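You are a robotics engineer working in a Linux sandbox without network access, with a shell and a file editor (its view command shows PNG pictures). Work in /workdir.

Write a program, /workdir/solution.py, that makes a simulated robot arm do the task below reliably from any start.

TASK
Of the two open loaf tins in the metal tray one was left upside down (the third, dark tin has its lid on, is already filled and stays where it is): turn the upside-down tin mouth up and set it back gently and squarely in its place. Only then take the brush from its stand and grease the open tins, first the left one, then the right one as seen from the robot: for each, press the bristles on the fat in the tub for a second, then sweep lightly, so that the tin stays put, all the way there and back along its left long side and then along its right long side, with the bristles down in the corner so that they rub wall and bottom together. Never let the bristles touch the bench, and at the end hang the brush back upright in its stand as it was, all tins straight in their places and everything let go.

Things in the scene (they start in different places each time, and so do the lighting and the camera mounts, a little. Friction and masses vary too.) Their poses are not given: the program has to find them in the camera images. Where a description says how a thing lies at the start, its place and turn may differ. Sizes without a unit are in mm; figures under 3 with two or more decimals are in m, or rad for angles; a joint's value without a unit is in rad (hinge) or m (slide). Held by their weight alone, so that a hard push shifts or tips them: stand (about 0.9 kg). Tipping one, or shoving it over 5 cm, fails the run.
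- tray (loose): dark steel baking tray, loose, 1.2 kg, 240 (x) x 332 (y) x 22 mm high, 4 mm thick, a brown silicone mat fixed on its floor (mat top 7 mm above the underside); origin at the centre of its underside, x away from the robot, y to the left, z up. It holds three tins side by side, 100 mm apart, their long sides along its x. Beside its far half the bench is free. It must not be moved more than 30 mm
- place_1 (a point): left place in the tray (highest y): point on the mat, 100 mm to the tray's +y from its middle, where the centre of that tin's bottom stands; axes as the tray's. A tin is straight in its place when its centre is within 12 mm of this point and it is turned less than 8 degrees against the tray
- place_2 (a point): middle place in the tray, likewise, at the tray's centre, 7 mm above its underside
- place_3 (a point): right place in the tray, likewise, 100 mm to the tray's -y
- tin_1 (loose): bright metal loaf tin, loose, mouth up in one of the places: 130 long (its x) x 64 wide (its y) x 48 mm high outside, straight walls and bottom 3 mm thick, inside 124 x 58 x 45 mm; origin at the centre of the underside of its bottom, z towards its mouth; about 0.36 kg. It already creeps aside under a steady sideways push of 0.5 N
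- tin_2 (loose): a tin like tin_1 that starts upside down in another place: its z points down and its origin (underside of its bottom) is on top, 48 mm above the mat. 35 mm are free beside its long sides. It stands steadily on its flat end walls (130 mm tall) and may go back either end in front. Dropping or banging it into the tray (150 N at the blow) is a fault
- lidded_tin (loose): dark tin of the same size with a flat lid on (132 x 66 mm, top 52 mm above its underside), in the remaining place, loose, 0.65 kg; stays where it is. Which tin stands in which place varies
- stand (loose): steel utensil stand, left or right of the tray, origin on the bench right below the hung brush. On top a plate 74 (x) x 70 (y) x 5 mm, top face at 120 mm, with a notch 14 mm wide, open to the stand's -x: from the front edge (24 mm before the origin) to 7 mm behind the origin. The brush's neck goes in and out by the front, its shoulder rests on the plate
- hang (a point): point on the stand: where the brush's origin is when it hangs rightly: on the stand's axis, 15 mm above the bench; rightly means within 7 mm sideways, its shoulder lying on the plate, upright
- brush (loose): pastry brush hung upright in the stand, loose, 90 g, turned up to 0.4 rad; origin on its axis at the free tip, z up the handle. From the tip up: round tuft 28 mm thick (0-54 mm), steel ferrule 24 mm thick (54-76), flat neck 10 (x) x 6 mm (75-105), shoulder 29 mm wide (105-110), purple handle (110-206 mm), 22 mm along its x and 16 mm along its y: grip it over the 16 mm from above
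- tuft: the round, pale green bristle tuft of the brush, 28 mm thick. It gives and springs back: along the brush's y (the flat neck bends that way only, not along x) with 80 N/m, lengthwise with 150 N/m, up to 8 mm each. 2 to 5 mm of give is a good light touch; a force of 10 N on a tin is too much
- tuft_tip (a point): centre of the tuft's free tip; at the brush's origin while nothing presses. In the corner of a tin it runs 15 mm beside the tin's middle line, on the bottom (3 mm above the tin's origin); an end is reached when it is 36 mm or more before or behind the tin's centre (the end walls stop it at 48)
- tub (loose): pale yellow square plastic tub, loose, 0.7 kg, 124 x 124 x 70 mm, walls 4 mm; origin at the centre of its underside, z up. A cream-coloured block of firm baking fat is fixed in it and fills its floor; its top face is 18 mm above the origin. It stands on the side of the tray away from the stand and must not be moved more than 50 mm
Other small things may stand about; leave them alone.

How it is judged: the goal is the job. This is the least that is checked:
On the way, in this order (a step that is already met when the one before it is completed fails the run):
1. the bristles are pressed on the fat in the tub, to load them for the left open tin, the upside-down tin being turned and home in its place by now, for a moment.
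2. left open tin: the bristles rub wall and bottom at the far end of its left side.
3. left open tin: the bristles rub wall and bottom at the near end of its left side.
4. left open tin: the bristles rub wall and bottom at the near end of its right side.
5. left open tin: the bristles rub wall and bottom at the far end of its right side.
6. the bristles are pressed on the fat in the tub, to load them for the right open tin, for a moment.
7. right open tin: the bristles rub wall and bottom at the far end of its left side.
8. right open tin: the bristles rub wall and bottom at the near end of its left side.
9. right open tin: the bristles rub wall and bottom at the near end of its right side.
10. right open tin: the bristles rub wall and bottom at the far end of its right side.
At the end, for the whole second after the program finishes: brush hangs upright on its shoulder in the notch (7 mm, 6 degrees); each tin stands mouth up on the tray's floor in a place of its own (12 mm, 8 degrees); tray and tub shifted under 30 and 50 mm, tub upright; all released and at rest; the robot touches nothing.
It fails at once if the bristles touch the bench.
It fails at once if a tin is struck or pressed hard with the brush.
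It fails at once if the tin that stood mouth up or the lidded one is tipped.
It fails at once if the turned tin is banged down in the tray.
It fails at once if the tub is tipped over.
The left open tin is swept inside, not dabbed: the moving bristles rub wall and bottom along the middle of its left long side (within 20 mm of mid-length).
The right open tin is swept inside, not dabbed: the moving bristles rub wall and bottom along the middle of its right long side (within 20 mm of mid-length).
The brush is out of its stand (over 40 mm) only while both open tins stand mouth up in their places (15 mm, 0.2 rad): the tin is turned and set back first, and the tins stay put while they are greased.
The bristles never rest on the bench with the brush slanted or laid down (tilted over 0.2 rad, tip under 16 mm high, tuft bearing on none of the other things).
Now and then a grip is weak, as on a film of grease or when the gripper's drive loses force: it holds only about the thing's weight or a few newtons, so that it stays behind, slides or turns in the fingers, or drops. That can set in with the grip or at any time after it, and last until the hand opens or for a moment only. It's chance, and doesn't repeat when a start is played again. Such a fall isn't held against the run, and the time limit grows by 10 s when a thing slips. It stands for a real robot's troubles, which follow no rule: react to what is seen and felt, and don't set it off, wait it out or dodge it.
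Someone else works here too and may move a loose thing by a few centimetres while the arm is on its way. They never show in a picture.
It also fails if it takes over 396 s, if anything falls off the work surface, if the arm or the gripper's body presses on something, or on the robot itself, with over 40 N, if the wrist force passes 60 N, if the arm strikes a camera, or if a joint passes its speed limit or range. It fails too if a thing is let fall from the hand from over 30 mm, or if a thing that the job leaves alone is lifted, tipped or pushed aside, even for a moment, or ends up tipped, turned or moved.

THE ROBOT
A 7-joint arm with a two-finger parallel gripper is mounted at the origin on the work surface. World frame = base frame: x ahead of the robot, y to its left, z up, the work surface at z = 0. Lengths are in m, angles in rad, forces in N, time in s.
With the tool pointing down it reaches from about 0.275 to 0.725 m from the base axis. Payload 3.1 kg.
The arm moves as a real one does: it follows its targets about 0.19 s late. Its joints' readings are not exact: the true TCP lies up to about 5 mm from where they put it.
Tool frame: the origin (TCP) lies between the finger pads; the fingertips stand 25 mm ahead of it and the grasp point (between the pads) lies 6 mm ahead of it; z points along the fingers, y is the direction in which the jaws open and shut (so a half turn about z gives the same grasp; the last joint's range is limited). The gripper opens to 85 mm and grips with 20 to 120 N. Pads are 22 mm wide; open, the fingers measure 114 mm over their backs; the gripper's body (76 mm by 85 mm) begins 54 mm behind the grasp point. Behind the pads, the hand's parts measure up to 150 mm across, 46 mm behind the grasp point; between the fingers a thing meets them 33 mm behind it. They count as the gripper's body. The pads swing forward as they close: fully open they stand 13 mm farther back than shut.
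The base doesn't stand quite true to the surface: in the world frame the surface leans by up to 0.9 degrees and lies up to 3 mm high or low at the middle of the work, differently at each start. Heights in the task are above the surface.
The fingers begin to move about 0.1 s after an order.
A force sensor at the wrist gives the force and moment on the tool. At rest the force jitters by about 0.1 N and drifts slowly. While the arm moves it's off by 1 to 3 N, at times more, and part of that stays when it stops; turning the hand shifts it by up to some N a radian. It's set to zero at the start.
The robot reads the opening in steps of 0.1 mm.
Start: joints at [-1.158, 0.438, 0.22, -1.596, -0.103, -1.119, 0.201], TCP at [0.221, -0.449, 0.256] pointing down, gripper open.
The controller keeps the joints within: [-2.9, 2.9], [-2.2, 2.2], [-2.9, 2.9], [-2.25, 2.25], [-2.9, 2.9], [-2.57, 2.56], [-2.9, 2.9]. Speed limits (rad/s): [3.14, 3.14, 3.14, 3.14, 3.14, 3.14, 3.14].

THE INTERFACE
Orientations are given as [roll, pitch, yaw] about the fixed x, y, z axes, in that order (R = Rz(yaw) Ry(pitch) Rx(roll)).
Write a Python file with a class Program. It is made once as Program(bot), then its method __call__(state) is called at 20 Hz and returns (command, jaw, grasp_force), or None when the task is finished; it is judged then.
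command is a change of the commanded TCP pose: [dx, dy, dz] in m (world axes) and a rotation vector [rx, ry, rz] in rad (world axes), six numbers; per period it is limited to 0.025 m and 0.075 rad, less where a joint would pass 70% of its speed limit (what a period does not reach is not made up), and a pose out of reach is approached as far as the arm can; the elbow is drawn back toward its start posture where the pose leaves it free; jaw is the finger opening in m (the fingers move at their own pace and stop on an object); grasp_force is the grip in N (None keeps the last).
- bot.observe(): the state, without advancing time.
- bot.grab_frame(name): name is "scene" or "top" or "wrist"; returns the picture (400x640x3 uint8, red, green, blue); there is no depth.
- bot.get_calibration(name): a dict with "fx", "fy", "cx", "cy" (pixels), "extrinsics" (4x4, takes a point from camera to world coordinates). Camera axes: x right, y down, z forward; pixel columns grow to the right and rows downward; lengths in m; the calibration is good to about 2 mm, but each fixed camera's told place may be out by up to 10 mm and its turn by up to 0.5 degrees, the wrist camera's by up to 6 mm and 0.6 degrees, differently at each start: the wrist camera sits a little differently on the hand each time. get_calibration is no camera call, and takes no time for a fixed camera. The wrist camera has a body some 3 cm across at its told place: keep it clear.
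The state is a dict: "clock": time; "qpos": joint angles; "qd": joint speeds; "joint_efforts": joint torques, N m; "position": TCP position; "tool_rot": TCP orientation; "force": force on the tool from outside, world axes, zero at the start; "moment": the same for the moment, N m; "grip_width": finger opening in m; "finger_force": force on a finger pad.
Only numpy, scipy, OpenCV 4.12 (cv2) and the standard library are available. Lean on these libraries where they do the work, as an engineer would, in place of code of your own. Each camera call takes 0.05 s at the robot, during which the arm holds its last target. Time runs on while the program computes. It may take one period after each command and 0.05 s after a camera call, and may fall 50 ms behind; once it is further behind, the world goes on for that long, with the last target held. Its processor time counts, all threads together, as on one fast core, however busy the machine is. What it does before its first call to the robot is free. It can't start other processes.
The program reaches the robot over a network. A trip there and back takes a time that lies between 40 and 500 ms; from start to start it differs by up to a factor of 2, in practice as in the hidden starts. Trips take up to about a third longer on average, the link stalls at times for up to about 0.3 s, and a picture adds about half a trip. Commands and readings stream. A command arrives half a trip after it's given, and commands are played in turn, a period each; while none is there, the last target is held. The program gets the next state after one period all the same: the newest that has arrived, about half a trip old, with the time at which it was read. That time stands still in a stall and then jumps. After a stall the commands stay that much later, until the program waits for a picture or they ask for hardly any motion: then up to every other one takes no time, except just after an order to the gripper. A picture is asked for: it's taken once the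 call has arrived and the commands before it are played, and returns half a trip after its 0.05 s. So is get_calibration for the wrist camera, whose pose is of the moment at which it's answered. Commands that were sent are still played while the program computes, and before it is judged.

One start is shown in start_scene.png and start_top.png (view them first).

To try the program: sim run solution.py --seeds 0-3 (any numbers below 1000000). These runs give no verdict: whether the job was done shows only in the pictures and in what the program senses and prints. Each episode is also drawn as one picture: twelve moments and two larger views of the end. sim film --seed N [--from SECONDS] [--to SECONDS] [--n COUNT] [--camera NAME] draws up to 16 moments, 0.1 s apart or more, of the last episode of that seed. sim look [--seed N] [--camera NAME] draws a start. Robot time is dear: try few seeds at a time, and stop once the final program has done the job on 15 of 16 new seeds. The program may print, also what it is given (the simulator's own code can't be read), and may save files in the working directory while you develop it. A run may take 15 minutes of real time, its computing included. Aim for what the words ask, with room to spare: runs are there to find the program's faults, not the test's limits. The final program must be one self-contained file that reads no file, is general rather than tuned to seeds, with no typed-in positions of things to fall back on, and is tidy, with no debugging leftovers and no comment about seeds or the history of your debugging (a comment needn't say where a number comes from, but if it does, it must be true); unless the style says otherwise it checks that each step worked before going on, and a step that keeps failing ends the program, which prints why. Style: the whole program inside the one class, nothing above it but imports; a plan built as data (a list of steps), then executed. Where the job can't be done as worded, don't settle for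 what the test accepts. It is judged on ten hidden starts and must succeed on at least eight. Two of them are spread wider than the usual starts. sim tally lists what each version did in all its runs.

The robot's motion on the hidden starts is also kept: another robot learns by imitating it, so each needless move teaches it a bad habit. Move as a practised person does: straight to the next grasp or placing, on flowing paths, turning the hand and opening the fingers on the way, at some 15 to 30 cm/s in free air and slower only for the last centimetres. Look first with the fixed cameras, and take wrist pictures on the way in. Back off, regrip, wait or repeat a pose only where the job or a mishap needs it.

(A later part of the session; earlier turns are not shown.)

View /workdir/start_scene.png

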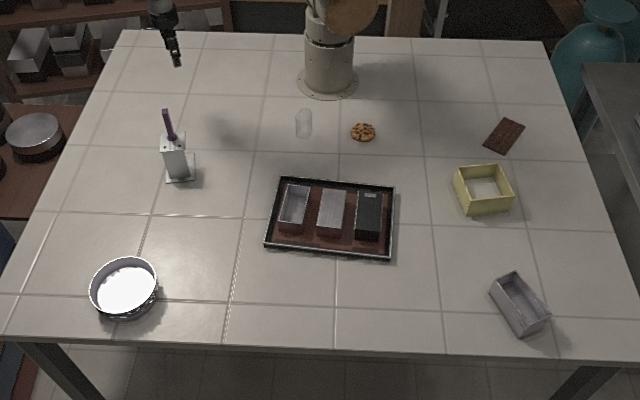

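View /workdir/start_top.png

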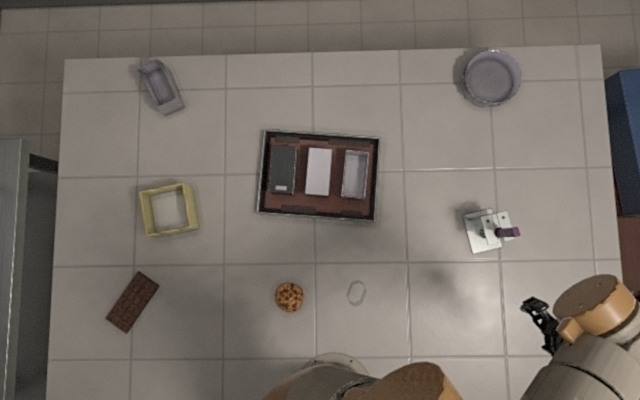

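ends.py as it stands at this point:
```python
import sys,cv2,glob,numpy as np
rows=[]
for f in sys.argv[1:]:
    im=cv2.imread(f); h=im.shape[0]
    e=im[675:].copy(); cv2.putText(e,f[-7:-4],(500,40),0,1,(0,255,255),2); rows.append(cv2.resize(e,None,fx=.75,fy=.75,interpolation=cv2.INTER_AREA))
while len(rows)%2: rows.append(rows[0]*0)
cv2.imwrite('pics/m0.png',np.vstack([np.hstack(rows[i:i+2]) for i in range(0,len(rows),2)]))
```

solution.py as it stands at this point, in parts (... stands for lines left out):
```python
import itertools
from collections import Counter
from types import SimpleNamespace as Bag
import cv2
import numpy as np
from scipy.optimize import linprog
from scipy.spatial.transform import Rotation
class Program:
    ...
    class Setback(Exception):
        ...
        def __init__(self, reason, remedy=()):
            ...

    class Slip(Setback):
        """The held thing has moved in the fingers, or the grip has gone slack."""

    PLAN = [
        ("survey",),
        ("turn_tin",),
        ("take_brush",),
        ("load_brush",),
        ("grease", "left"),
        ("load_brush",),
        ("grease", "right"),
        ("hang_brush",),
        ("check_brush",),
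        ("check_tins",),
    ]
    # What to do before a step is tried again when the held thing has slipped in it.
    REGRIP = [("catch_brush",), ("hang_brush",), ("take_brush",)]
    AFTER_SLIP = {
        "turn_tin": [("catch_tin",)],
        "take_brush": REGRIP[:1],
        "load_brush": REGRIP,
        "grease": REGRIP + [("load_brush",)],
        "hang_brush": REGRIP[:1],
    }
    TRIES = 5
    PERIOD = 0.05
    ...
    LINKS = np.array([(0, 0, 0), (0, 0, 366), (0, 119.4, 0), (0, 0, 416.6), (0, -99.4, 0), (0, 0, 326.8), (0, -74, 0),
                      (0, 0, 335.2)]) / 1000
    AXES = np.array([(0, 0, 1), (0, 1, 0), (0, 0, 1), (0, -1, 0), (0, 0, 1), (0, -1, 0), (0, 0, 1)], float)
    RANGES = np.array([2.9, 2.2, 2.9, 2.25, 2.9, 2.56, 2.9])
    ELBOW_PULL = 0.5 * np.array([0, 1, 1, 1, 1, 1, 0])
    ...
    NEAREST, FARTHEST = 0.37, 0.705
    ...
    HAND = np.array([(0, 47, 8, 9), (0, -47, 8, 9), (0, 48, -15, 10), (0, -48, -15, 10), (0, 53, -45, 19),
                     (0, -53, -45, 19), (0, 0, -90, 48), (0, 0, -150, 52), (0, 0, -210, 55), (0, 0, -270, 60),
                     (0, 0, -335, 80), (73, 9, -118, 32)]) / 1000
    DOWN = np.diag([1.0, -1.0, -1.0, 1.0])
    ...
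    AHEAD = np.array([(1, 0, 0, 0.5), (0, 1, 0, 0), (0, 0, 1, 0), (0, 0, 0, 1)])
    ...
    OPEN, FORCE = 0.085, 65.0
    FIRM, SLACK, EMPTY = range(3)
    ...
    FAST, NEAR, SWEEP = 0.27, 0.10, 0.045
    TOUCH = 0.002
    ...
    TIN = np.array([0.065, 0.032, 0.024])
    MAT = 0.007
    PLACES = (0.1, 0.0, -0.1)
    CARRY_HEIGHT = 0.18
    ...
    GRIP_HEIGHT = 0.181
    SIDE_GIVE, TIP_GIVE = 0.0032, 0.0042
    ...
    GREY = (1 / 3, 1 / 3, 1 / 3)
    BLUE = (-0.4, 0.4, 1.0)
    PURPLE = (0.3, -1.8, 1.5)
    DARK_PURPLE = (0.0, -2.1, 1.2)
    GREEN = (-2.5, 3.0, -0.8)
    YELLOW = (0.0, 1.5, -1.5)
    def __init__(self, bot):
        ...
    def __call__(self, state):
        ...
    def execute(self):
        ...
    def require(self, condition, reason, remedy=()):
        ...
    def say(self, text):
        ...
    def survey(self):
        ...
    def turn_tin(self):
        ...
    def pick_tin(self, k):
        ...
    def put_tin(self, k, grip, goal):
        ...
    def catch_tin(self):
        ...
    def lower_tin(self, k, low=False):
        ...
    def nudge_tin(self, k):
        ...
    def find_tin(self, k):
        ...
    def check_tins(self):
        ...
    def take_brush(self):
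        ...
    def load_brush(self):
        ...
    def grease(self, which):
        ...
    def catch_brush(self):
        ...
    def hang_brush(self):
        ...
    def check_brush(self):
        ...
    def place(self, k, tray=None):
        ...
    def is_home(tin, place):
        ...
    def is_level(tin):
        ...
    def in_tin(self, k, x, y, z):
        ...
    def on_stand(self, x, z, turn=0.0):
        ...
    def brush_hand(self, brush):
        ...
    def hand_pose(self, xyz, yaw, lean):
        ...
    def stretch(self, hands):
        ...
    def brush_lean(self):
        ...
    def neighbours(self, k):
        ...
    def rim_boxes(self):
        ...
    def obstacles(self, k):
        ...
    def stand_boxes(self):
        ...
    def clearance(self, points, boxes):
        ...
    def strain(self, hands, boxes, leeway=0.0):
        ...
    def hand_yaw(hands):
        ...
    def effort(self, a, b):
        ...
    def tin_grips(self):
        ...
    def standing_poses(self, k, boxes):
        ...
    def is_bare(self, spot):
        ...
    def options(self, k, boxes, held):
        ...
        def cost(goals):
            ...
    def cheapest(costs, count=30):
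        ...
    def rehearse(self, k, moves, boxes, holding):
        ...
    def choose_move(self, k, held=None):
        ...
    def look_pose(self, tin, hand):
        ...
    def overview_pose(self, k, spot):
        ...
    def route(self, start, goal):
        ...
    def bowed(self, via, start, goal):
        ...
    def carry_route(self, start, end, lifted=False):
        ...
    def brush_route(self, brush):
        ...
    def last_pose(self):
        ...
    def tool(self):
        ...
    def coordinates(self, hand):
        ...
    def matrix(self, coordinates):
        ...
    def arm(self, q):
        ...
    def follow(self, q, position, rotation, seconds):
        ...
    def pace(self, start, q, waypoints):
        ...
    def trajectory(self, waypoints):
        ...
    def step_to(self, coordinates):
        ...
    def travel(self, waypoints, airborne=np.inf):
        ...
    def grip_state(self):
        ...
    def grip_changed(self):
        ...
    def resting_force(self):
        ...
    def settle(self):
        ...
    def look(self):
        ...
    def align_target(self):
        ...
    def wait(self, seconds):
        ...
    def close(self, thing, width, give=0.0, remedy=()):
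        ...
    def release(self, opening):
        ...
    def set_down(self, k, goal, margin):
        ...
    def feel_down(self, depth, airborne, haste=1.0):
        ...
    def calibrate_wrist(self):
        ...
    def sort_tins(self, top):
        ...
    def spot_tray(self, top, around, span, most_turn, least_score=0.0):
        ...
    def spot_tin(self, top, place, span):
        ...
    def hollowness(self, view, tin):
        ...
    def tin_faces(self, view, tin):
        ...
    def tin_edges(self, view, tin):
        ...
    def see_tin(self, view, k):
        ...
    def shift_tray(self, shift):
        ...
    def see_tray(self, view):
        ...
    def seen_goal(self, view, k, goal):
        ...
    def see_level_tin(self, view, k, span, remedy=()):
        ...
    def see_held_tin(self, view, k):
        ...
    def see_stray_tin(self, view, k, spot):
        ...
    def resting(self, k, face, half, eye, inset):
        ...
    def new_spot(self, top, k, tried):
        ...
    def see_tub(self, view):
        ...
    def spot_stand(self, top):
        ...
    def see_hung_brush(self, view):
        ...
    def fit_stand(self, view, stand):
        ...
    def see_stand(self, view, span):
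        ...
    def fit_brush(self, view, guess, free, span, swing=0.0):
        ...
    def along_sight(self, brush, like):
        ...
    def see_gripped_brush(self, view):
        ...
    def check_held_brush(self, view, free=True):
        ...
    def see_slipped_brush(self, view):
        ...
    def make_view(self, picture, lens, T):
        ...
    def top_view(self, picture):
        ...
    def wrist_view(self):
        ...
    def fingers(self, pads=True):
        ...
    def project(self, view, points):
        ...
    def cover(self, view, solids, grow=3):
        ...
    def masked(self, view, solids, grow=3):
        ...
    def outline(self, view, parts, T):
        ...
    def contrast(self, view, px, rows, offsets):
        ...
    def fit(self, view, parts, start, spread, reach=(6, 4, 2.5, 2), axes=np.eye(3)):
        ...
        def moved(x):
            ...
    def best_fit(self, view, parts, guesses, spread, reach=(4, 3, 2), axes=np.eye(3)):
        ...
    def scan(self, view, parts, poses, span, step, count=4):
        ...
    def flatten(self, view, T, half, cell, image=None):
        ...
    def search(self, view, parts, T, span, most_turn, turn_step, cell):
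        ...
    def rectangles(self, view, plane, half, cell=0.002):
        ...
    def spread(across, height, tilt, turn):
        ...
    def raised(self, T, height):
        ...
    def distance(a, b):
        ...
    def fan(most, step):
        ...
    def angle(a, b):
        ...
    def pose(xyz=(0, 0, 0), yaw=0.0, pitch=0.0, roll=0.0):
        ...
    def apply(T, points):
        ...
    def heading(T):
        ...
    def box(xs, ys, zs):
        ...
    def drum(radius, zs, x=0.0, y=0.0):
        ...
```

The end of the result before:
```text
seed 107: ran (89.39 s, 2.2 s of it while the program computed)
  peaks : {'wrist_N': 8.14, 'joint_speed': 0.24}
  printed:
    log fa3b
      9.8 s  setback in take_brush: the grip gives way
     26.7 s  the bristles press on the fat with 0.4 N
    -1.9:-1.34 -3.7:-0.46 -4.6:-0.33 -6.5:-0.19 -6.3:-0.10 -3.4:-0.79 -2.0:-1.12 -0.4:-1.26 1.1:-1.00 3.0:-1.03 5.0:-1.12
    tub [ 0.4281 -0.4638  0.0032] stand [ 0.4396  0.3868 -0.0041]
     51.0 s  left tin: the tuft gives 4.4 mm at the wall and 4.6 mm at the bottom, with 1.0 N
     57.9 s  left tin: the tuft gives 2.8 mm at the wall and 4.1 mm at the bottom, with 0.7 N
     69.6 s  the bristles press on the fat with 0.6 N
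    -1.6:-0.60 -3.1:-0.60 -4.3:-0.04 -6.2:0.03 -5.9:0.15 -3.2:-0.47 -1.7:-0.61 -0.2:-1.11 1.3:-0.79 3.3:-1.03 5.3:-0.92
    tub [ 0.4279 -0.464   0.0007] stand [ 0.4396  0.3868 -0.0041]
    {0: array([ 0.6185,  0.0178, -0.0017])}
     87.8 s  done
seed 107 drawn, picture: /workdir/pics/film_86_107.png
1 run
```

```bash
cd /workdir && sim run solution.py --seeds 108-111 | sed 's/(forces smoothed.*limit)//'; python3 ends.py pics/film_85_10[4-7].png $(ls -t pics/film_*_10[89].png pics/film_*_11[01].png | head -4 | sort)
```

View /workdir/pics/m0.png

```text
seed 108: ran (103.47 s, 5.95 s of it while the program computed)
  peaks : {'wrist_N': 22.5, 'joint_speed': 0.53}
  printed:
     35.8 s  tin 1 is 4.3 mm and 1.1 degrees off its place
     35.8 s  tin 2 is 3.6 mm and 0.0 degrees off its place
     49.9 s  the bristles press on the fat with 1.3 N
     56.2 s  left tin: the tuft gives 2.6 mm at the wall and 3.7 mm at the bottom, with 0.8 N
     63.1 s  left tin: the tuft gives 2.0 mm at the wall and 5.3 mm at the bottom, with 0.9 N
     75.1 s  the bristles press on the fat with 7.9 N
     81.0 s  right tin: the tuft gives 3.0 mm at the wall and 4.1 mm at the bottom, with 0.8 N
     87.9 s  right tin: the tuft gives 1.9 mm at the wall and 4.3 mm at the bottom, with 0.6 N
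    101.0 s  the brush hangs 0.5 mm off its place
    101.0 s  tin 1 is 4.3 mm and 1.1 degrees off its place
    101.0 s  tin 2 is 3.6 mm and 0.0 degrees off its place
    101.0 s  done
seed 109: ran (113.97 s, 5.51 s of it while the program computed)
  peaks : {'wrist_N': 12.27, 'joint_speed': 0.49}
  printed:
     32.1 s  tin 1 is 1.6 mm and 0.5 degrees off its place
     32.1 s  tin 2 is 4.7 mm and 0.1 degrees off its place
     39.9 s  setback in load_brush: the grip gives way
     46.9 s  tin 1 is 1.5 mm and 0.6 degrees off its place
     46.9 s  tin 2 is 4.8 mm and 0.2 degrees off its place
     61.0 s  the bristles press on the fat with 0.9 N
     67.1 s  left tin: the tuft gives 2.4 mm at the wall and 3.9 mm at the bottom, with 0.7 N
     74.0 s  left tin: the tuft gives 2.0 mm at the wall and 3.2 mm at the bottom, with 0.4 N
     85.4 s  the bristles press on the fat with 1.1 N
     91.1 s  right tin: the tuft gives 2.5 mm at the wall and 3.7 mm at the bottom, with 0.7 N
     98.0 s  right tin: the tuft gives 1.1 mm at the wall and 3.0 mm at the bottom, with 0.5 N
    111.5 s  the brush hangs 2.6 mm off its place
    111.5 s  tin 1 is 1.4 mm and 0.6 degrees off its place
    111.5 s  tin 2 is 4.7 mm and 0.1 degrees off its place
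    111.5 s  done
seed 110: ran (100.47 s, 4.67 s of it while the program computed)
  peaks : {'wrist_N': 12.19, 'joint_speed': 0.49}
  printed:
     11.5 s  setback in turn_tin: the tin has turned in the fingers
     34.7 s  tin 2 is 4.4 mm and 0.3 degrees off its place
     34.7 s  tin 3 is 0.4 mm and 0.3 degrees off its place
     48.8 s  the bristles press on the fat with 0.7 N
     54.5 s  left tin: the tuft gives 1.5 mm at the wall and 2.8 mm at the bottom, with 0.4 N
     61.2 s  left tin: the tuft gives 2.1 mm at the wall and 4.6 mm at the bottom, with 0.6 N
     72.3 s  the bristles press on the fat with 0.8 N
     78.2 s  right tin: the tuft gives 1.1 mm at the wall and 3.5 mm at the bottom, with 0.7 N
     85.0 s  right tin: the tuft gives 2.8 mm at the wall and 3.3 mm at the bottom, with 0.6 N
     98.2 s  the brush hangs 0.6 mm off its place
     98.2 s  tin 2 is 4.4 mm and 0.3 degrees off its place
     98.2 s  tin 3 is 0.3 mm and 0.3 degrees off its place
     98.2 s  done
seed 111: ran (99.21 s, 4.1 s of it while the program computed)
  peaks : {'wrist_N': 19.43, 'joint_speed': 0.51}
  printed:
     33.8 s  tin 2 is 3.0 mm and 0.9 degrees off its place
     33.8 s  tin 3 is 4.8 mm and 1.4 degrees off its place
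     47.3 s  the bristles press on the fat with 1.0 N
     52.8 s  left tin: the tuft gives 1.5 mm at the wall and 3.6 mm at the bottom, with 0.6 N
     59.7 s  left tin: the tuft gives 2.6 mm at the wall and 4.0 mm at the bottom, with 0.8 N
     70.7 s  the bristles press on the fat with 0.6 N
     76.0 s  right tin: the tuft gives 1.2 mm at the wall and 4.1 mm at the bottom, with 0.9 N
     83.0 s  right tin: the tuft gives 2.5 mm at the wall and 4.0 mm at the bottom, with 1.0 N
     96.8 s  the brush hangs 1.4 mm off its place
     96.8 s  tin 2 is 3.0 mm and 1.0 degrees off its place
     96.8 s  tin 3 is 4.8 mm and 1.4 degrees off its place
     96.8 s  done
seed 108 drawn, picture: /workdir/pics/film_90_108.png
seed 109 drawn, picture: /workdir/pics/film_90_109.png
seed 110 drawn, picture: /workdir/pics/film_90_110.png
seed 111 drawn, picture: /workdir/pics/film_90_111.png
4 run
```

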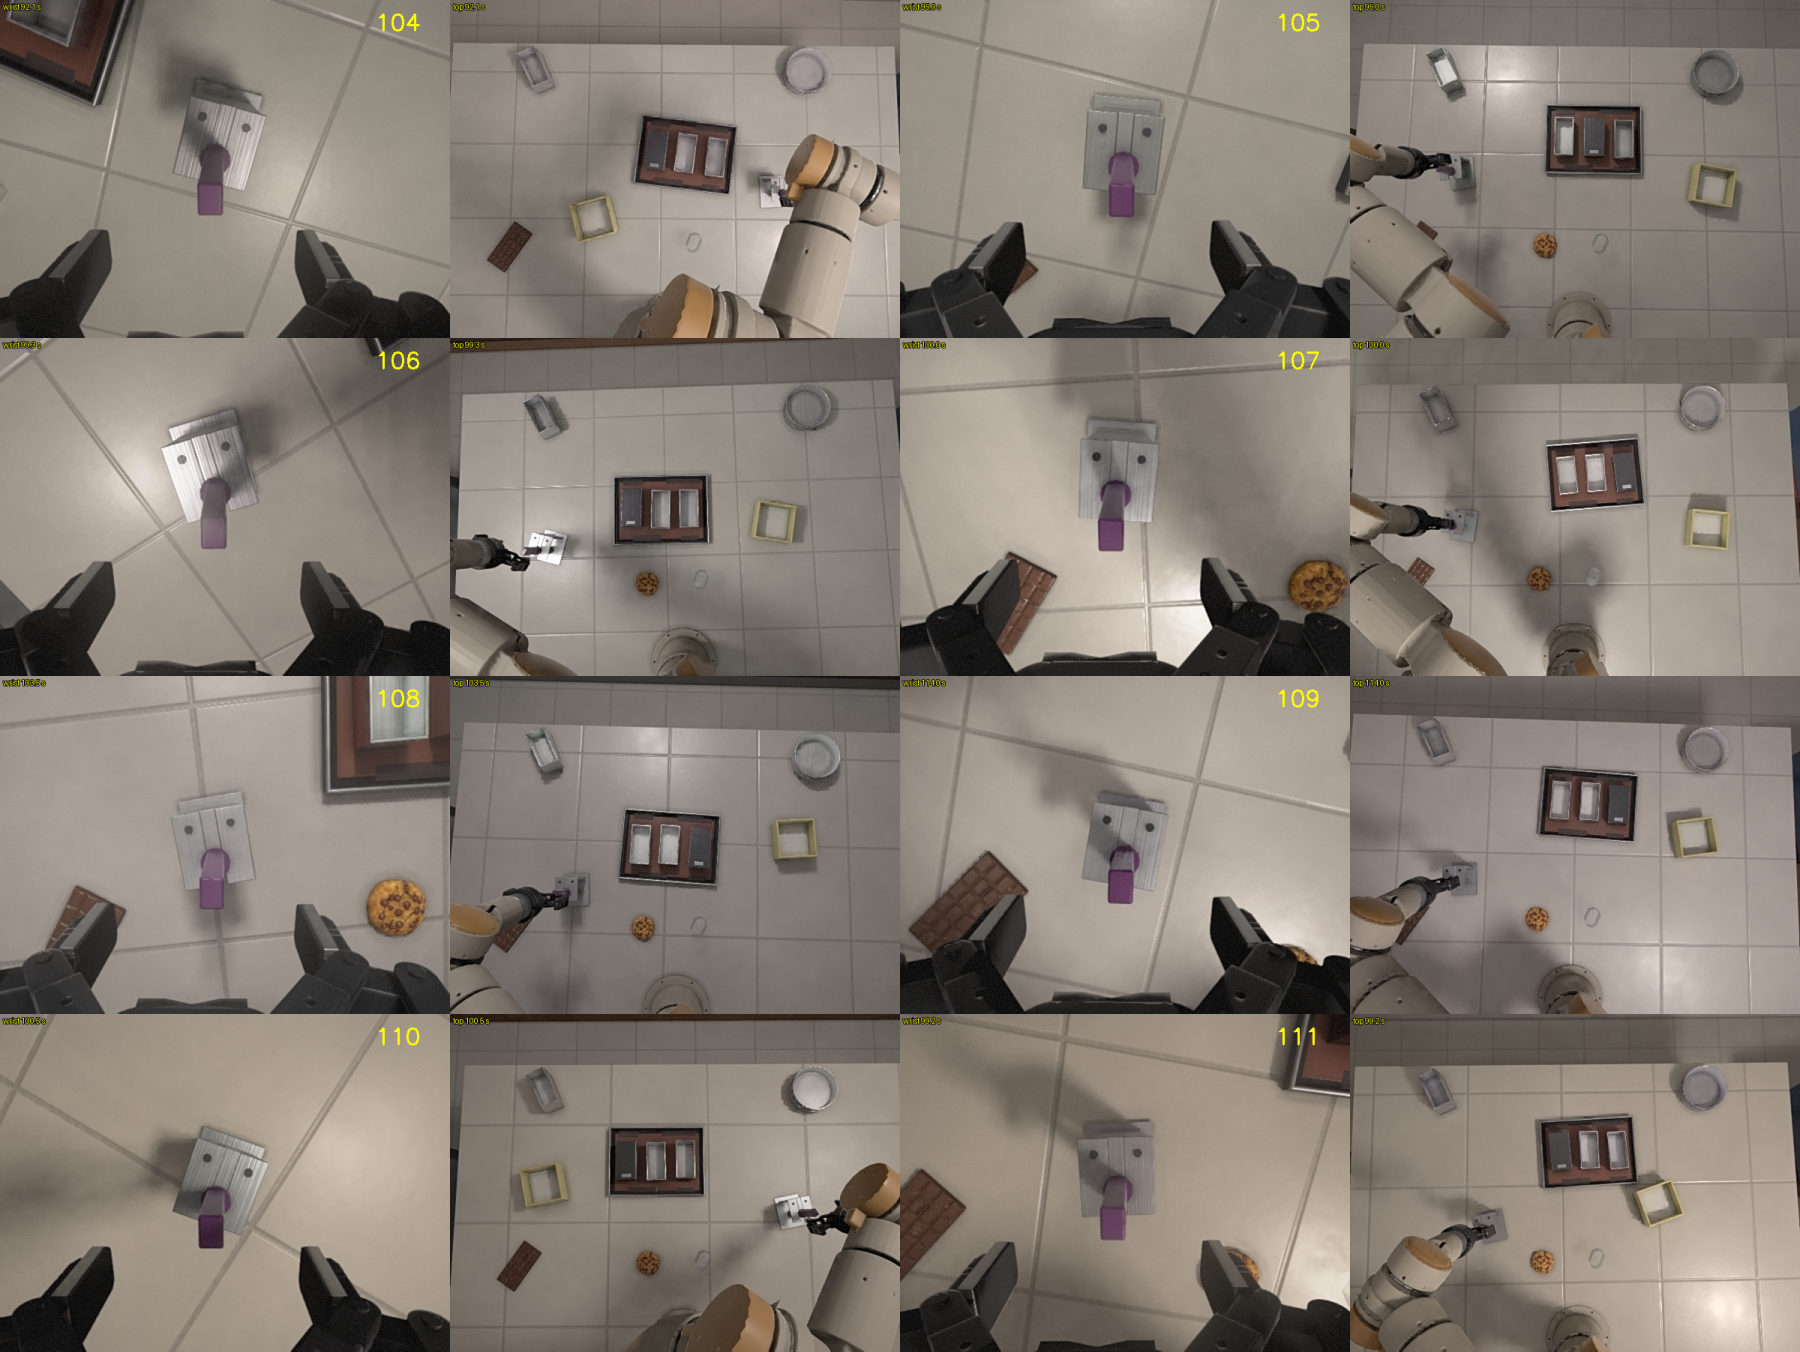

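```bash
cd /workdir && cat > devsw.py <<'E'

Logged=Program
class Program(Logged):
    PLAN=[("survey",),("skip",),("take_brush",),("load_brush",),("grease","left")]
    def skip(s):
        s.tins={k:T for k,T in s.tins.items() if T[2,2]>0}; s.confirmed=set(s.tins); s.k=min(s.tins)
    def tipx(s): return 1000*(np.linalg.inv(s.in_tin(s.k,0,0,0))@s.tool()@s.brush)[:3,3]
    def snap(s,tag):
        v=s.wrist_view(); s.rested=False; s.put('snaps',(tag,v.n,s.tipx(),s.project(v,s.apply(v.tool@s.brush,[(0,0,0),(0,0.001,0),(0,0,.03),(0,0,.054)]))))
    def travel(s,way,*a):
        sweep=all(sp==s.SWEEP for _,sp in way); tr=[]
        if len(way)==3 and way[-1][1]==0.03 and way[1][1]==s.NEAR and s.held=='brush': s.snap('free')
        for i,c in enumerate(Logged.travel(s,way,*a)):
            yield c
            if sweep and i%5==0: tr.append(s.tipx())
            if sweep and i==26: s.snap('mid')
        if sweep:
            print(' '.join('%.0f:%.1f/%.1f'%(x,abs(y)-15,-z) for x,y,z in tr)); s.snap('end')
E
cat solution.py devtail.py devsw.py > dev.py; sim run dev.py --seeds 110,111 | sed 's/(forces smoothed.*limit)//'; sed -n 1,15p show.py
```

```text
seed 110: ran (39.23 s, 1.33 s of it while the program computed)
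  peaks : {'wrist_N': 2.61, 'joint_speed': 0.32}
  printed:
    log 1545
     17.3 s  the bristles press on the fat with 1.1 N
     23.2 s  left tin: the tuft gives 1.5 mm at the wall and 3.9 mm at the bottom, with 1.2 N
    -40:1.5/3.9 -40:1.5/3.9 -40:2.5/4.6 -33:5.7/4.8 -21:4.0/4.6 -10:3.6/4.4 10:3.4/4.3 13:3.6/4.0 24:3.4/4.5 35:3.5/4.4
    42:3.5/4.2 42:3.5/4.2 42:3.5/4.2 34:1.2/5.2 24:2.1/4.0 13:3.3/4.0 -7:3.6/4.1 -11:3.4/4.5 -21:3.6/4.0 -32:3.6/4.0
     31.5 s  left tin: the tuft gives 2.6 mm at the wall and 4.6 mm at the bottom, with 0.5 N
    -41:2.6/4.6 -41:2.7/4.6 -41:3.3/4.6 -33:2.9/3.0 -22:3.0/4.4 -11:3.0/4.4 9:3.1/4.4 12:3.0/4.0 23:3.1/4.5 34:3.1/4.5
    42:3.1/4.3 42:3.1/4.2 42:3.0/4.2 34:5.1/5.3 24:4.5/4.1 13:3.3/4.1 -7:3.0/4.2 -11:3.1/4.5 -21:3.0/4.1 -32:3.0/4.1
     37.8 s  done
seed 111: ran (41.52 s, 1.32 s of it while the program computed)
  peaks : {'wrist_N': 2.41, 'joint_speed': 0.23}
  printed:
    log 7ae6
     18.9 s  the bristles press on the fat with 1.1 N
     24.5 s  left tin: the tuft gives 2.5 mm at the wall and 4.7 mm at the bottom, with 1.2 N
    -40:2.6/4.8 -40:2.6/4.8 -41:2.8/5.2 -35:2.8/5.0 -24:3.2/4.8 -13:3.1/4.7 10:2.9/4.4 11:2.8/4.2 21:3.2/4.6 32:3.1/4.6
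    42:3.0/4.3 42:3.0/4.4 42:3.0/4.4 36:5.2/6.6 27:5.1/4.1 16:4.5/4.3 -7:3.1/4.4 -8:3.3/4.6 -19:3.0/4.2 -29:3.0/4.2
     33.4 s  left tin: the tuft gives 2.8 mm at the wall and 4.4 mm at the bottom, with 1.0 N
    -41:2.9/4.5 -41:2.9/4.5 -41:3.2/4.4 -36:3.7/4.3 -26:5.0/4.6 -15:5.3/4.5 9:3.5/4.3 10:3.6/4.1 20:3.2/4.5 31:3.3/4.5
    42:3.3/4.3 42:3.4/4.3 42:3.3/4.4 37:0.2/6.7 28:0.8/4.0 16:3.0/4.3 -7:3.3/4.4 -8:3.1/4.6 -18:3.5/4.1 -29:3.4/4.2
     40.1 s  done
seed 110 drawn, picture: /workdir/pics/film_92_110.png
seed 111 drawn, picture: /workdir/pics/film_92_111.png
2 run
import pickle,glob,sys,cv2,numpy as np
from scipy.spatial.transform import Rotation as Ro
def load(i):
    i=str(i);f=open(sorted(glob.glob('data/run_*.pkl'))[int(i)] if i[0]=='-' else glob.glob('data/run_*%s.pkl'%i)[0],'rb');L=dict(states=[],pics=[],fits=[],notes=[],white=[])
    while True:
        try:k,v=pickle.load(f)
        except Exception:return L
        L[k].append(v)
def fmt(x):
    if isinstance(x,np.ndarray) and x.shape==(4,4):
        import warnings; warnings.simplefilter('ignore')
        return '[%.1f %.1f %.1f|%.1f %.1f %.1f]'%(*(x[:3,3]*1e3),*Ro.from_matrix(x[:3,:3]).as_euler('xyz',degrees=True))
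    if isinstance(x,(float,np.floating)): return '%.3f'%x
    return str(x)
def overlay(L,n,k=2,ov=True):
```

```bash
cd /workdir && sed -i 's/L\[k\].append(v)/L.setdefault(k,[]).append(v)/' show.py && cat > t40.py <<'E'
from show import *
rows=[]
for i in sys.argv[1:]:
    L=load(i); row=[]; ref=None
    for tag,n,tip,px in L['snaps']:
        im=L['pics'][n][0].astype(np.float32); u,v=px[0].round().astype(int); mm=px[1,0]-px[0,0]
        g=cv2.GaussianBlur(im[...,1]-0.6*im[...,0]-0.4*im[...,2],(0,0),.8)
        band=g[v-8:v+4,u-35:u+36]; w=np.clip(band-np.median(band)-3,0,8).sum(0); c=(w*np.arange(-35,36)).sum()/w.sum()+u
        ref=c if ref is None else ref
        print(i,tag,'x %.0f planned give %.1f'%(tip[0],abs(tip[1])-15),'seen bend %.1f mm'%(-(c-ref)/mm))
        crop=cv2.resize(im[v-35:v+55,u-40:u+40].astype(np.uint8),None,fx=2.2,fy=2.2,interpolation=cv2.INTER_CUBIC)[...,::-1].copy()
        cv2.line(crop,(int((ref-u+40.5)*2.2),0),(int((ref-u+40.5)*2.2),40),(0,0,255)); cv2.putText(crop,'%s %.0f'%(tag,tip[0]),(2,190),0,.5,(0,255,255)); row.append(crop)
    rows.append(np.hstack(row))
cv2.imwrite('pics/m0.png',np.vstack(rows))
E
python3 t40.py 1545 7ae6
```

View /workdir/pics/m0.png

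```text
1545 free x -38 planned give -10.0 seen bend 0.0 mm
1545 mid x 9 planned give 3.5 seen bend 4.4 mm
1545 end x 42 planned give 3.5 seen bend 3.5 mm
1545 mid x -6 planned give 3.5 seen bend 4.2 mm
1545 end x -42 planned give 3.5 seen bend 4.8 mm
1545 mid x 8 planned give 3.0 seen bend -11.1 mm
1545 end x 42 planned give 3.1 seen bend -11.4 mm
1545 mid x -6 planned give 3.1 seen bend -11.1 mm
1545 end x -42 planned give 3.0 seen bend -11.2 mm
7ae6 free x -21 planned give -5.7 seen bend 0.0 mm
7ae6 mid x 9 planned give 3.3 seen bend 3.8 mm
7ae6 end x 42 planned give 3.0 seen bend 6.1 mm
7ae6 mid x -6 planned give 2.8 seen bend 3.8 mm
7ae6 end x -42 planned give 2.9 seen bend 4.0 mm
7ae6 mid x 8 planned give 3.1 seen bend -11.1 mm
7ae6 end x 42 planned give 3.4 seen bend -10.2 mm
7ae6 mid x -6 planned give 3.6 seen bend -12.1 mm
7ae6 end x -42 planned give 3.4 seen bend -11.6 mm
```

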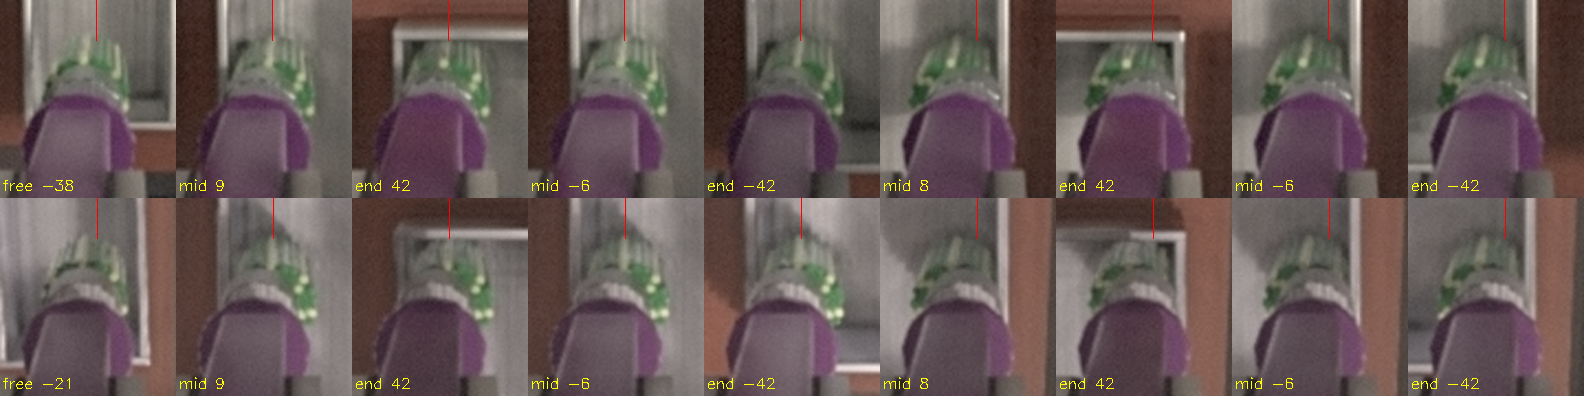

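```bash
cd /workdir && cat rp.py; cat > t41.py <<'E'
from show import *
rows=[]
for i in sys.argv[1:]:
    L=load(i); row=[]
    for tag,n,tip,px in [L['snaps'][j] for j in (0,1,5)]:
        im=L['pics'][n][0]; u,v=px[0].round().astype(int); print(px.round(2).tolist())
        crop=cv2.resize(im[v-25:v+45,u-35:u+35],None,fx=8,fy=8,interpolation=cv2.INTER_CUBIC)[...,::-1].copy()
        crop=np.clip(crop*1.6,0,255).astype(np.uint8)
        for x in range(0,560,40): crop[::6,x]=(0,0,255)
        row.append(crop)
    rows.append(np.hstack(row))
cv2.imwrite('pics/m0.png',np.vstack(rows))
E
python3 t41.py 1545 7ae6
```

View /workdir/pics/m0.png

```text
from show import *
from solution import Program
def setup(i):
    L=load(i);P=Program(None);P.white=L['white'][0];P.note=lambda *a:print('  ',*map(fmt,a));return L,P
def view(L,P,n):
    pic,lens,T,st=L['pics'][n];v=P.make_view(pic,lens,T);P.state=st;v.tool=P.tool();return v
def noted(L,key,n=None): return [a for t,m,a in L['notes'] if a[0]==key and n in (None,m)]
def wview(L,P,n,brush=None,held=None):
    pic,lens,T,st=L['pics'][n];P.state=st
    class B:
        grab_frame=lambda s,n:pic
        observe=lambda s:st
    P.bot=B();P.lens=lens;P.mount=np.linalg.inv(P.tool())@T;P.target=P.coordinates(P.tool());nt=P.note;P.note=lambda *a:0
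    P.held=held
    if brush is not None:P.held='brush';P.brush=brush
    v=P.wrist_view();P.note=nt;P.held=None;return v
def pic(L,n,items,w=640):
    M=dict(L);M['fits']=[(n,p,T,q) for p,T,q in items];return cv2.resize(overlay(M,n),(w,w*5//8),interpolation=cv2.INTER_AREA)
def sheet(ims,c=3,fn='pics/m0.png'):
    ims=ims+[ims[0]*0]*(-len(ims)%c);cv2.imwrite(fn,np.vstack([np.hstack(ims[i:i+c]) for i in range(0,len(ims),c)]))
[[312.18, 216.76], [311.0, 216.76], [311.18, 223.65], [310.22, 230.28]]
[[312.18, 216.76], [311.0, 216.76], [311.18, 223.65], [310.22, 230.28]]
[[312.18, 216.76], [311.0, 216.76], [311.18, 223.65], [310.22, 230.28]]
[[313.97, 207.82], [312.79, 207.82], [313.04, 215.19], [312.14, 222.27]]
[[313.97, 207.82], [312.79, 207.82], [313.04, 215.19], [312.14, 222.27]]
[[313.97, 207.82], [312.79, 207.82], [313.04, 215.19], [312.14, 222.27]]
```

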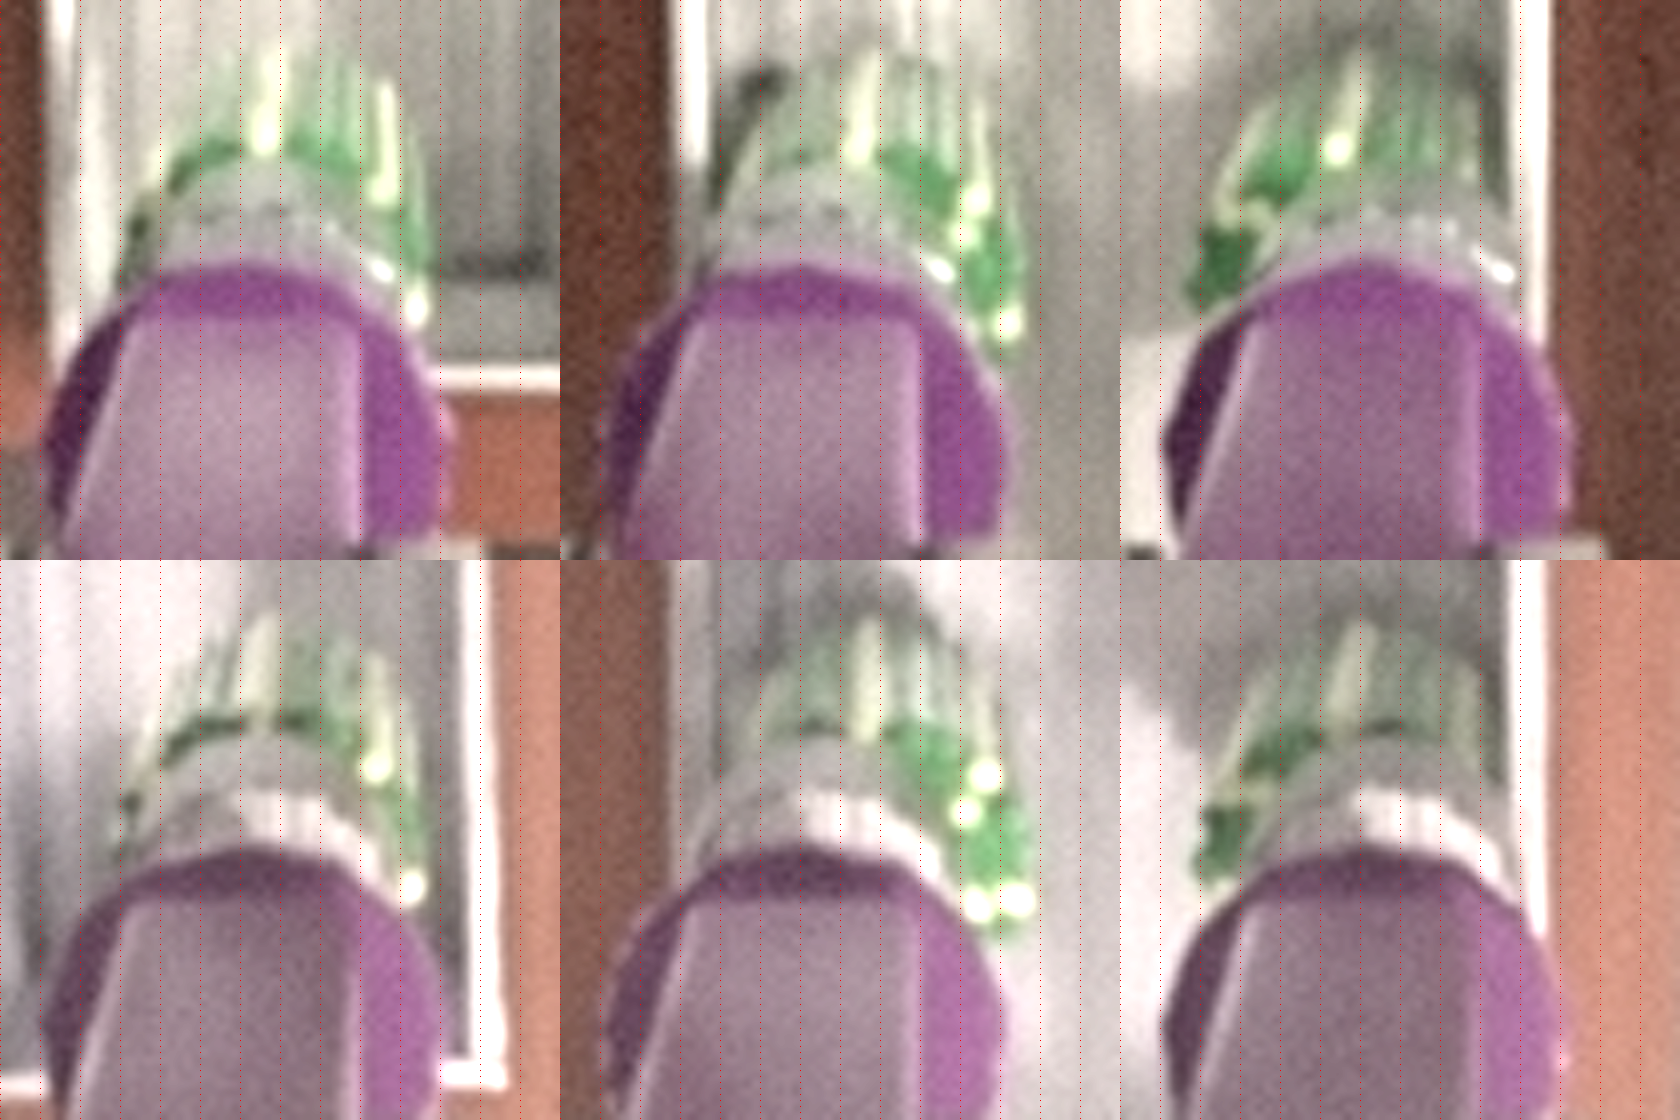

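```bash
cd /workdir && md5sum solution.py; sim run solution.py --seeds 112-115 | sed 's/(forces smoothed.*limit)//'; python3 ends.py $(ls -t pics/film_*_11[2-5].png | head -4 | sort)
```

View /workdir/pics/m0.png

```text
ca996908896e866dd230f0246797eea2  solution.py
seed 112: ran (96.94 s, 3.6 s of it while the program computed)
  peaks : {'wrist_N': 11.88, 'joint_speed': 0.52}
  printed:
     30.1 s  tin 2 is 3.1 mm and 0.8 degrees off its place
     30.1 s  tin 3 is 0.8 mm and 0.5 degrees off its place
     43.7 s  the bristles press on the fat with 1.0 N
     49.9 s  left tin: the tuft gives 3.4 mm at the wall and 3.7 mm at the bottom, with 0.7 N
     56.7 s  left tin: the tuft gives 2.5 mm at the wall and 3.6 mm at the bottom, with 0.8 N
     68.6 s  the bristles press on the fat with 0.7 N
     75.4 s  right tin: the tuft gives 3.7 mm at the wall and 3.5 mm at the bottom, with 0.9 N
     82.1 s  right tin: the tuft gives 3.4 mm at the wall and 4.4 mm at the bottom, with 0.8 N
     94.6 s  the brush hangs 1.7 mm off its place
     94.6 s  tin 2 is 3.0 mm and 0.6 degrees off its place
     94.6 s  tin 3 is 0.7 mm and 0.5 degrees off its place
     94.6 s  done
seed 113: ran (100.45 s, 4.29 s of it while the program computed)
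  peaks : {'wrist_N': 19.76, 'joint_speed': 0.53}
  printed:
     34.6 s  tin 1 is 2.6 mm and 0.9 degrees off its place
     34.6 s  tin 3 is 3.3 mm and 1.2 degrees off its place
     48.4 s  the bristles press on the fat with 1.0 N
     54.0 s  left tin: the tuft gives 0.7 mm at the wall and 3.2 mm at the bottom, with 0.1 N
     60.9 s  left tin: the tuft gives 2.8 mm at the wall and 3.4 mm at the bottom, with 0.4 N
     71.9 s  the bristles press on the fat with 3.4 N
     77.9 s  right tin: the tuft gives 1.3 mm at the wall and 6.0 mm at the bottom, with 1.0 N
     84.8 s  right tin: the tuft gives 1.4 mm at the wall and 1.9 mm at the bottom, with 0.9 N
     98.1 s  the brush hangs 1.0 mm off its place
     98.1 s  tin 1 is 3.5 mm and 0.6 degrees off its place
     98.1 s  tin 3 is 3.0 mm and 1.4 degrees off its place
     98.1 s  done
seed 114: ran (99.14 s, 5.25 s of it while the program computed)
  peaks : {'wrist_N': 12.69, 'joint_speed': 0.48}
  printed:
     26.7 s  setback in turn_tin: the tin has turned in the fingers
     36.0 s  tin 1 is 0.6 mm and 0.2 degrees off its place
     36.0 s  tin 2 is 4.3 mm and 0.1 degrees off its place
     49.0 s  the bristles press on the fat with 0.9 N
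     54.1 s  left tin: the tuft gives 1.6 mm at the wall and 4.3 mm at the bottom, with 1.0 N
     60.8 s  left tin: the tuft gives 2.5 mm at the wall and 4.9 mm at the bottom, with 0.7 N
     71.5 s  the bristles press on the fat with 1.0 N
     76.9 s  right tin: the tuft gives 1.3 mm at the wall and 3.8 mm at the bottom, with 1.0 N
     83.6 s  right tin: the tuft gives 2.6 mm at the wall and 4.6 mm at the bottom, with 0.8 N
     96.7 s  the brush hangs 1.1 mm off its place
     96.7 s  tin 1 is 0.6 mm and 0.2 degrees off its place
     96.7 s  tin 2 is 4.4 mm and 0.2 degrees off its place
     96.7 s  done
seed 115: ran (97.08 s, 5.18 s of it while the program computed)
  peaks : {'wrist_N': 8.71, 'joint_speed': 0.57}
  printed:
     33.6 s  tin 2 is 2.4 mm and 0.0 degrees off its place
     33.6 s  tin 3 is 2.5 mm and 0.4 degrees off its place
     46.3 s  the bristles press on the fat with 0.7 N
     51.7 s  left tin: the tuft gives 3.6 mm at the wall and 3.6 mm at the bottom, with 0.7 N
     58.5 s  left tin: the tuft gives 2.1 mm at the wall and 4.5 mm at the bottom, with 0.8 N
     69.6 s  the bristles press on the fat with 0.7 N
     74.7 s  right tin: the tuft gives 4.0 mm at the wall and 3.4 mm at the bottom, with 0.9 N
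     81.5 s  right tin: the tuft gives 2.7 mm at the wall and 4.2 mm at the bottom, with 0.8 N
     94.8 s  the brush hangs 2.2 mm off its place
     94.8 s  tin 2 is 2.3 mm and 0.0 degrees off its place
     94.8 s  tin 3 is 2.4 mm and 0.4 degrees off its place
     94.8 s  done
seed 112 drawn, picture: /workdir/pics/film_96_112.png
seed 113 drawn, picture: /workdir/pics/film_96_113.png
seed 114 drawn, picture: /workdir/pics/film_96_114.png
seed 115 drawn, picture: /workdir/pics/film_96_115.png
4 run
```

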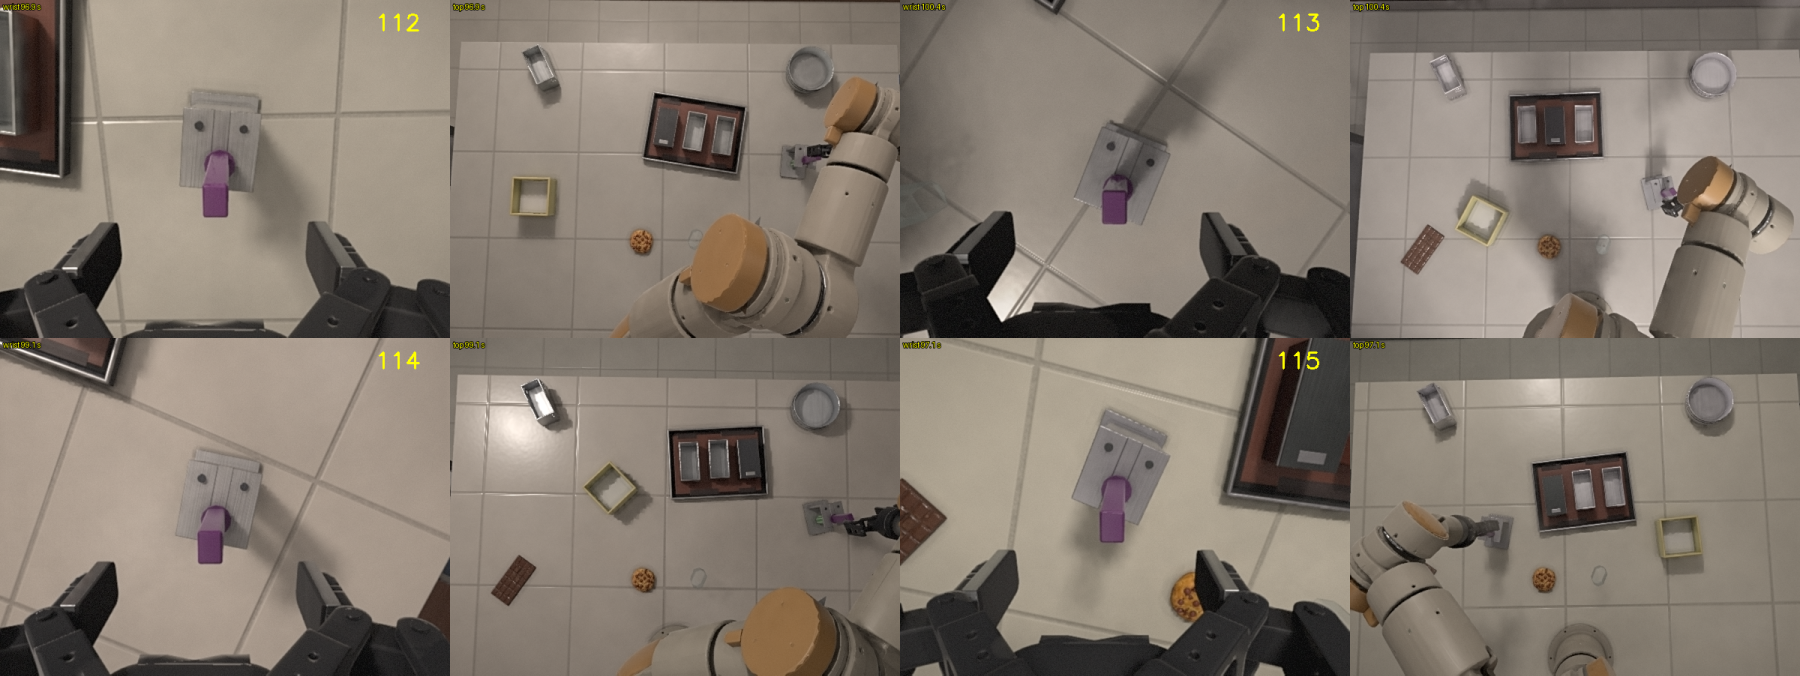

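```bash
cd /workdir && cat > devsw.py <<'E'

Logged=Program
class Program(Logged):
    def see_level_tin(s,view,k,*a):
        Logged.see_level_tin(s,view,k,*a); print('   pic',view.n,'tin',k,(1000*s.tins[k][:3,3]).round(1))
    def see_tub(s,view):
        Logged.see_tub(s,view); print('   pic',view.n,'tub',(1000*s.tub[:3,3]).round(1))
    def travel(s,way,*a):
        sweep=all(sp==s.SWEEP for _,sp in way); tr=[]
        for i,c in enumerate(Logged.travel(s,way,*a)):
            yield c
            tr.append(s.state['force'][2])
        if sweep: print('   sweep Fz median %.1f max %.1f'%(np.median(tr),max(tr)))
E
cat solution.py devtail.py devsw.py > dev.py; sim run dev.py --seeds 113 | sed 's/(forces smoothed.*limit)//'
```

```text
seed 113: ran (104.38 s, 3.4 s of it while the program computed)
  peaks : {'wrist_N': 20.48, 'joint_speed': 0.53}
  printed:
    log 4d9f
       pic 2 tin 0 [679.3 192.6  34.4]
     33.6 s  tin 1 is 3.0 mm and 0.3 degrees off its place
     33.6 s  tin 3 is 3.0 mm and 1.0 degrees off its place
       pic 10 tub [354.  339.5   3.4]
     47.5 s  the bristles press on the fat with 1.2 N
       pic 11 tin 0 [684.9 187.7  35.3]
       pic 12 tin 0 [683.8 188.6  34.3]
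     53.1 s  left tin: the tuft gives 0.8 mm at the wall and 3.2 mm at the bottom, with 0.5 N
       sweep Fz median -0.4 max 0.1
       sweep Fz median -0.5 max 0.2
       pic 13 tin 0 [684.  188.7  33.2]
     60.0 s  left tin: the tuft gives 3.0 mm at the wall and 3.3 mm at the bottom, with 0.5 N
       sweep Fz median -0.3 max 0.6
       sweep Fz median -0.3 max 0.7
       pic 14 tub [353.  336.9   1.3]
     71.0 s  the bristles press on the fat with 3.1 N
       pic 15 tin 2 [681.3 -12.   30.3]
       pic 16 tin 2 [689.4 -11.   10.8]
     77.1 s  setback in grease: the tin has shifted
       pic 17 tin 2 [684.7 -11.1  33.8]
       pic 18 tin 2 [683.9 -10.3  32.7]
     82.0 s  right tin: the tuft gives 1.8 mm at the wall and 3.0 mm at the bottom, with 0.3 N
       sweep Fz median -0.2 max 0.7
       sweep Fz median -0.2 max 0.7
       pic 19 tin 2 [683.8 -10.1  31. ]
     88.9 s  right tin: the tuft gives 2.9 mm at the wall and 1.3 mm at the bottom, with 0.3 N
       sweep Fz median 0.1 max 0.7
       sweep Fz median -0.0 max 0.6
    102.1 s  the brush hangs 1.1 mm off its place
    102.1 s  tin 1 is 3.5 mm and 0.6 degrees off its place
    102.1 s  tin 3 is 2.8 mm and 1.2 degrees off its place
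    102.1 s  done
seed 113 drawn, picture: /workdir/pics/film_97_113.png
1 run
```

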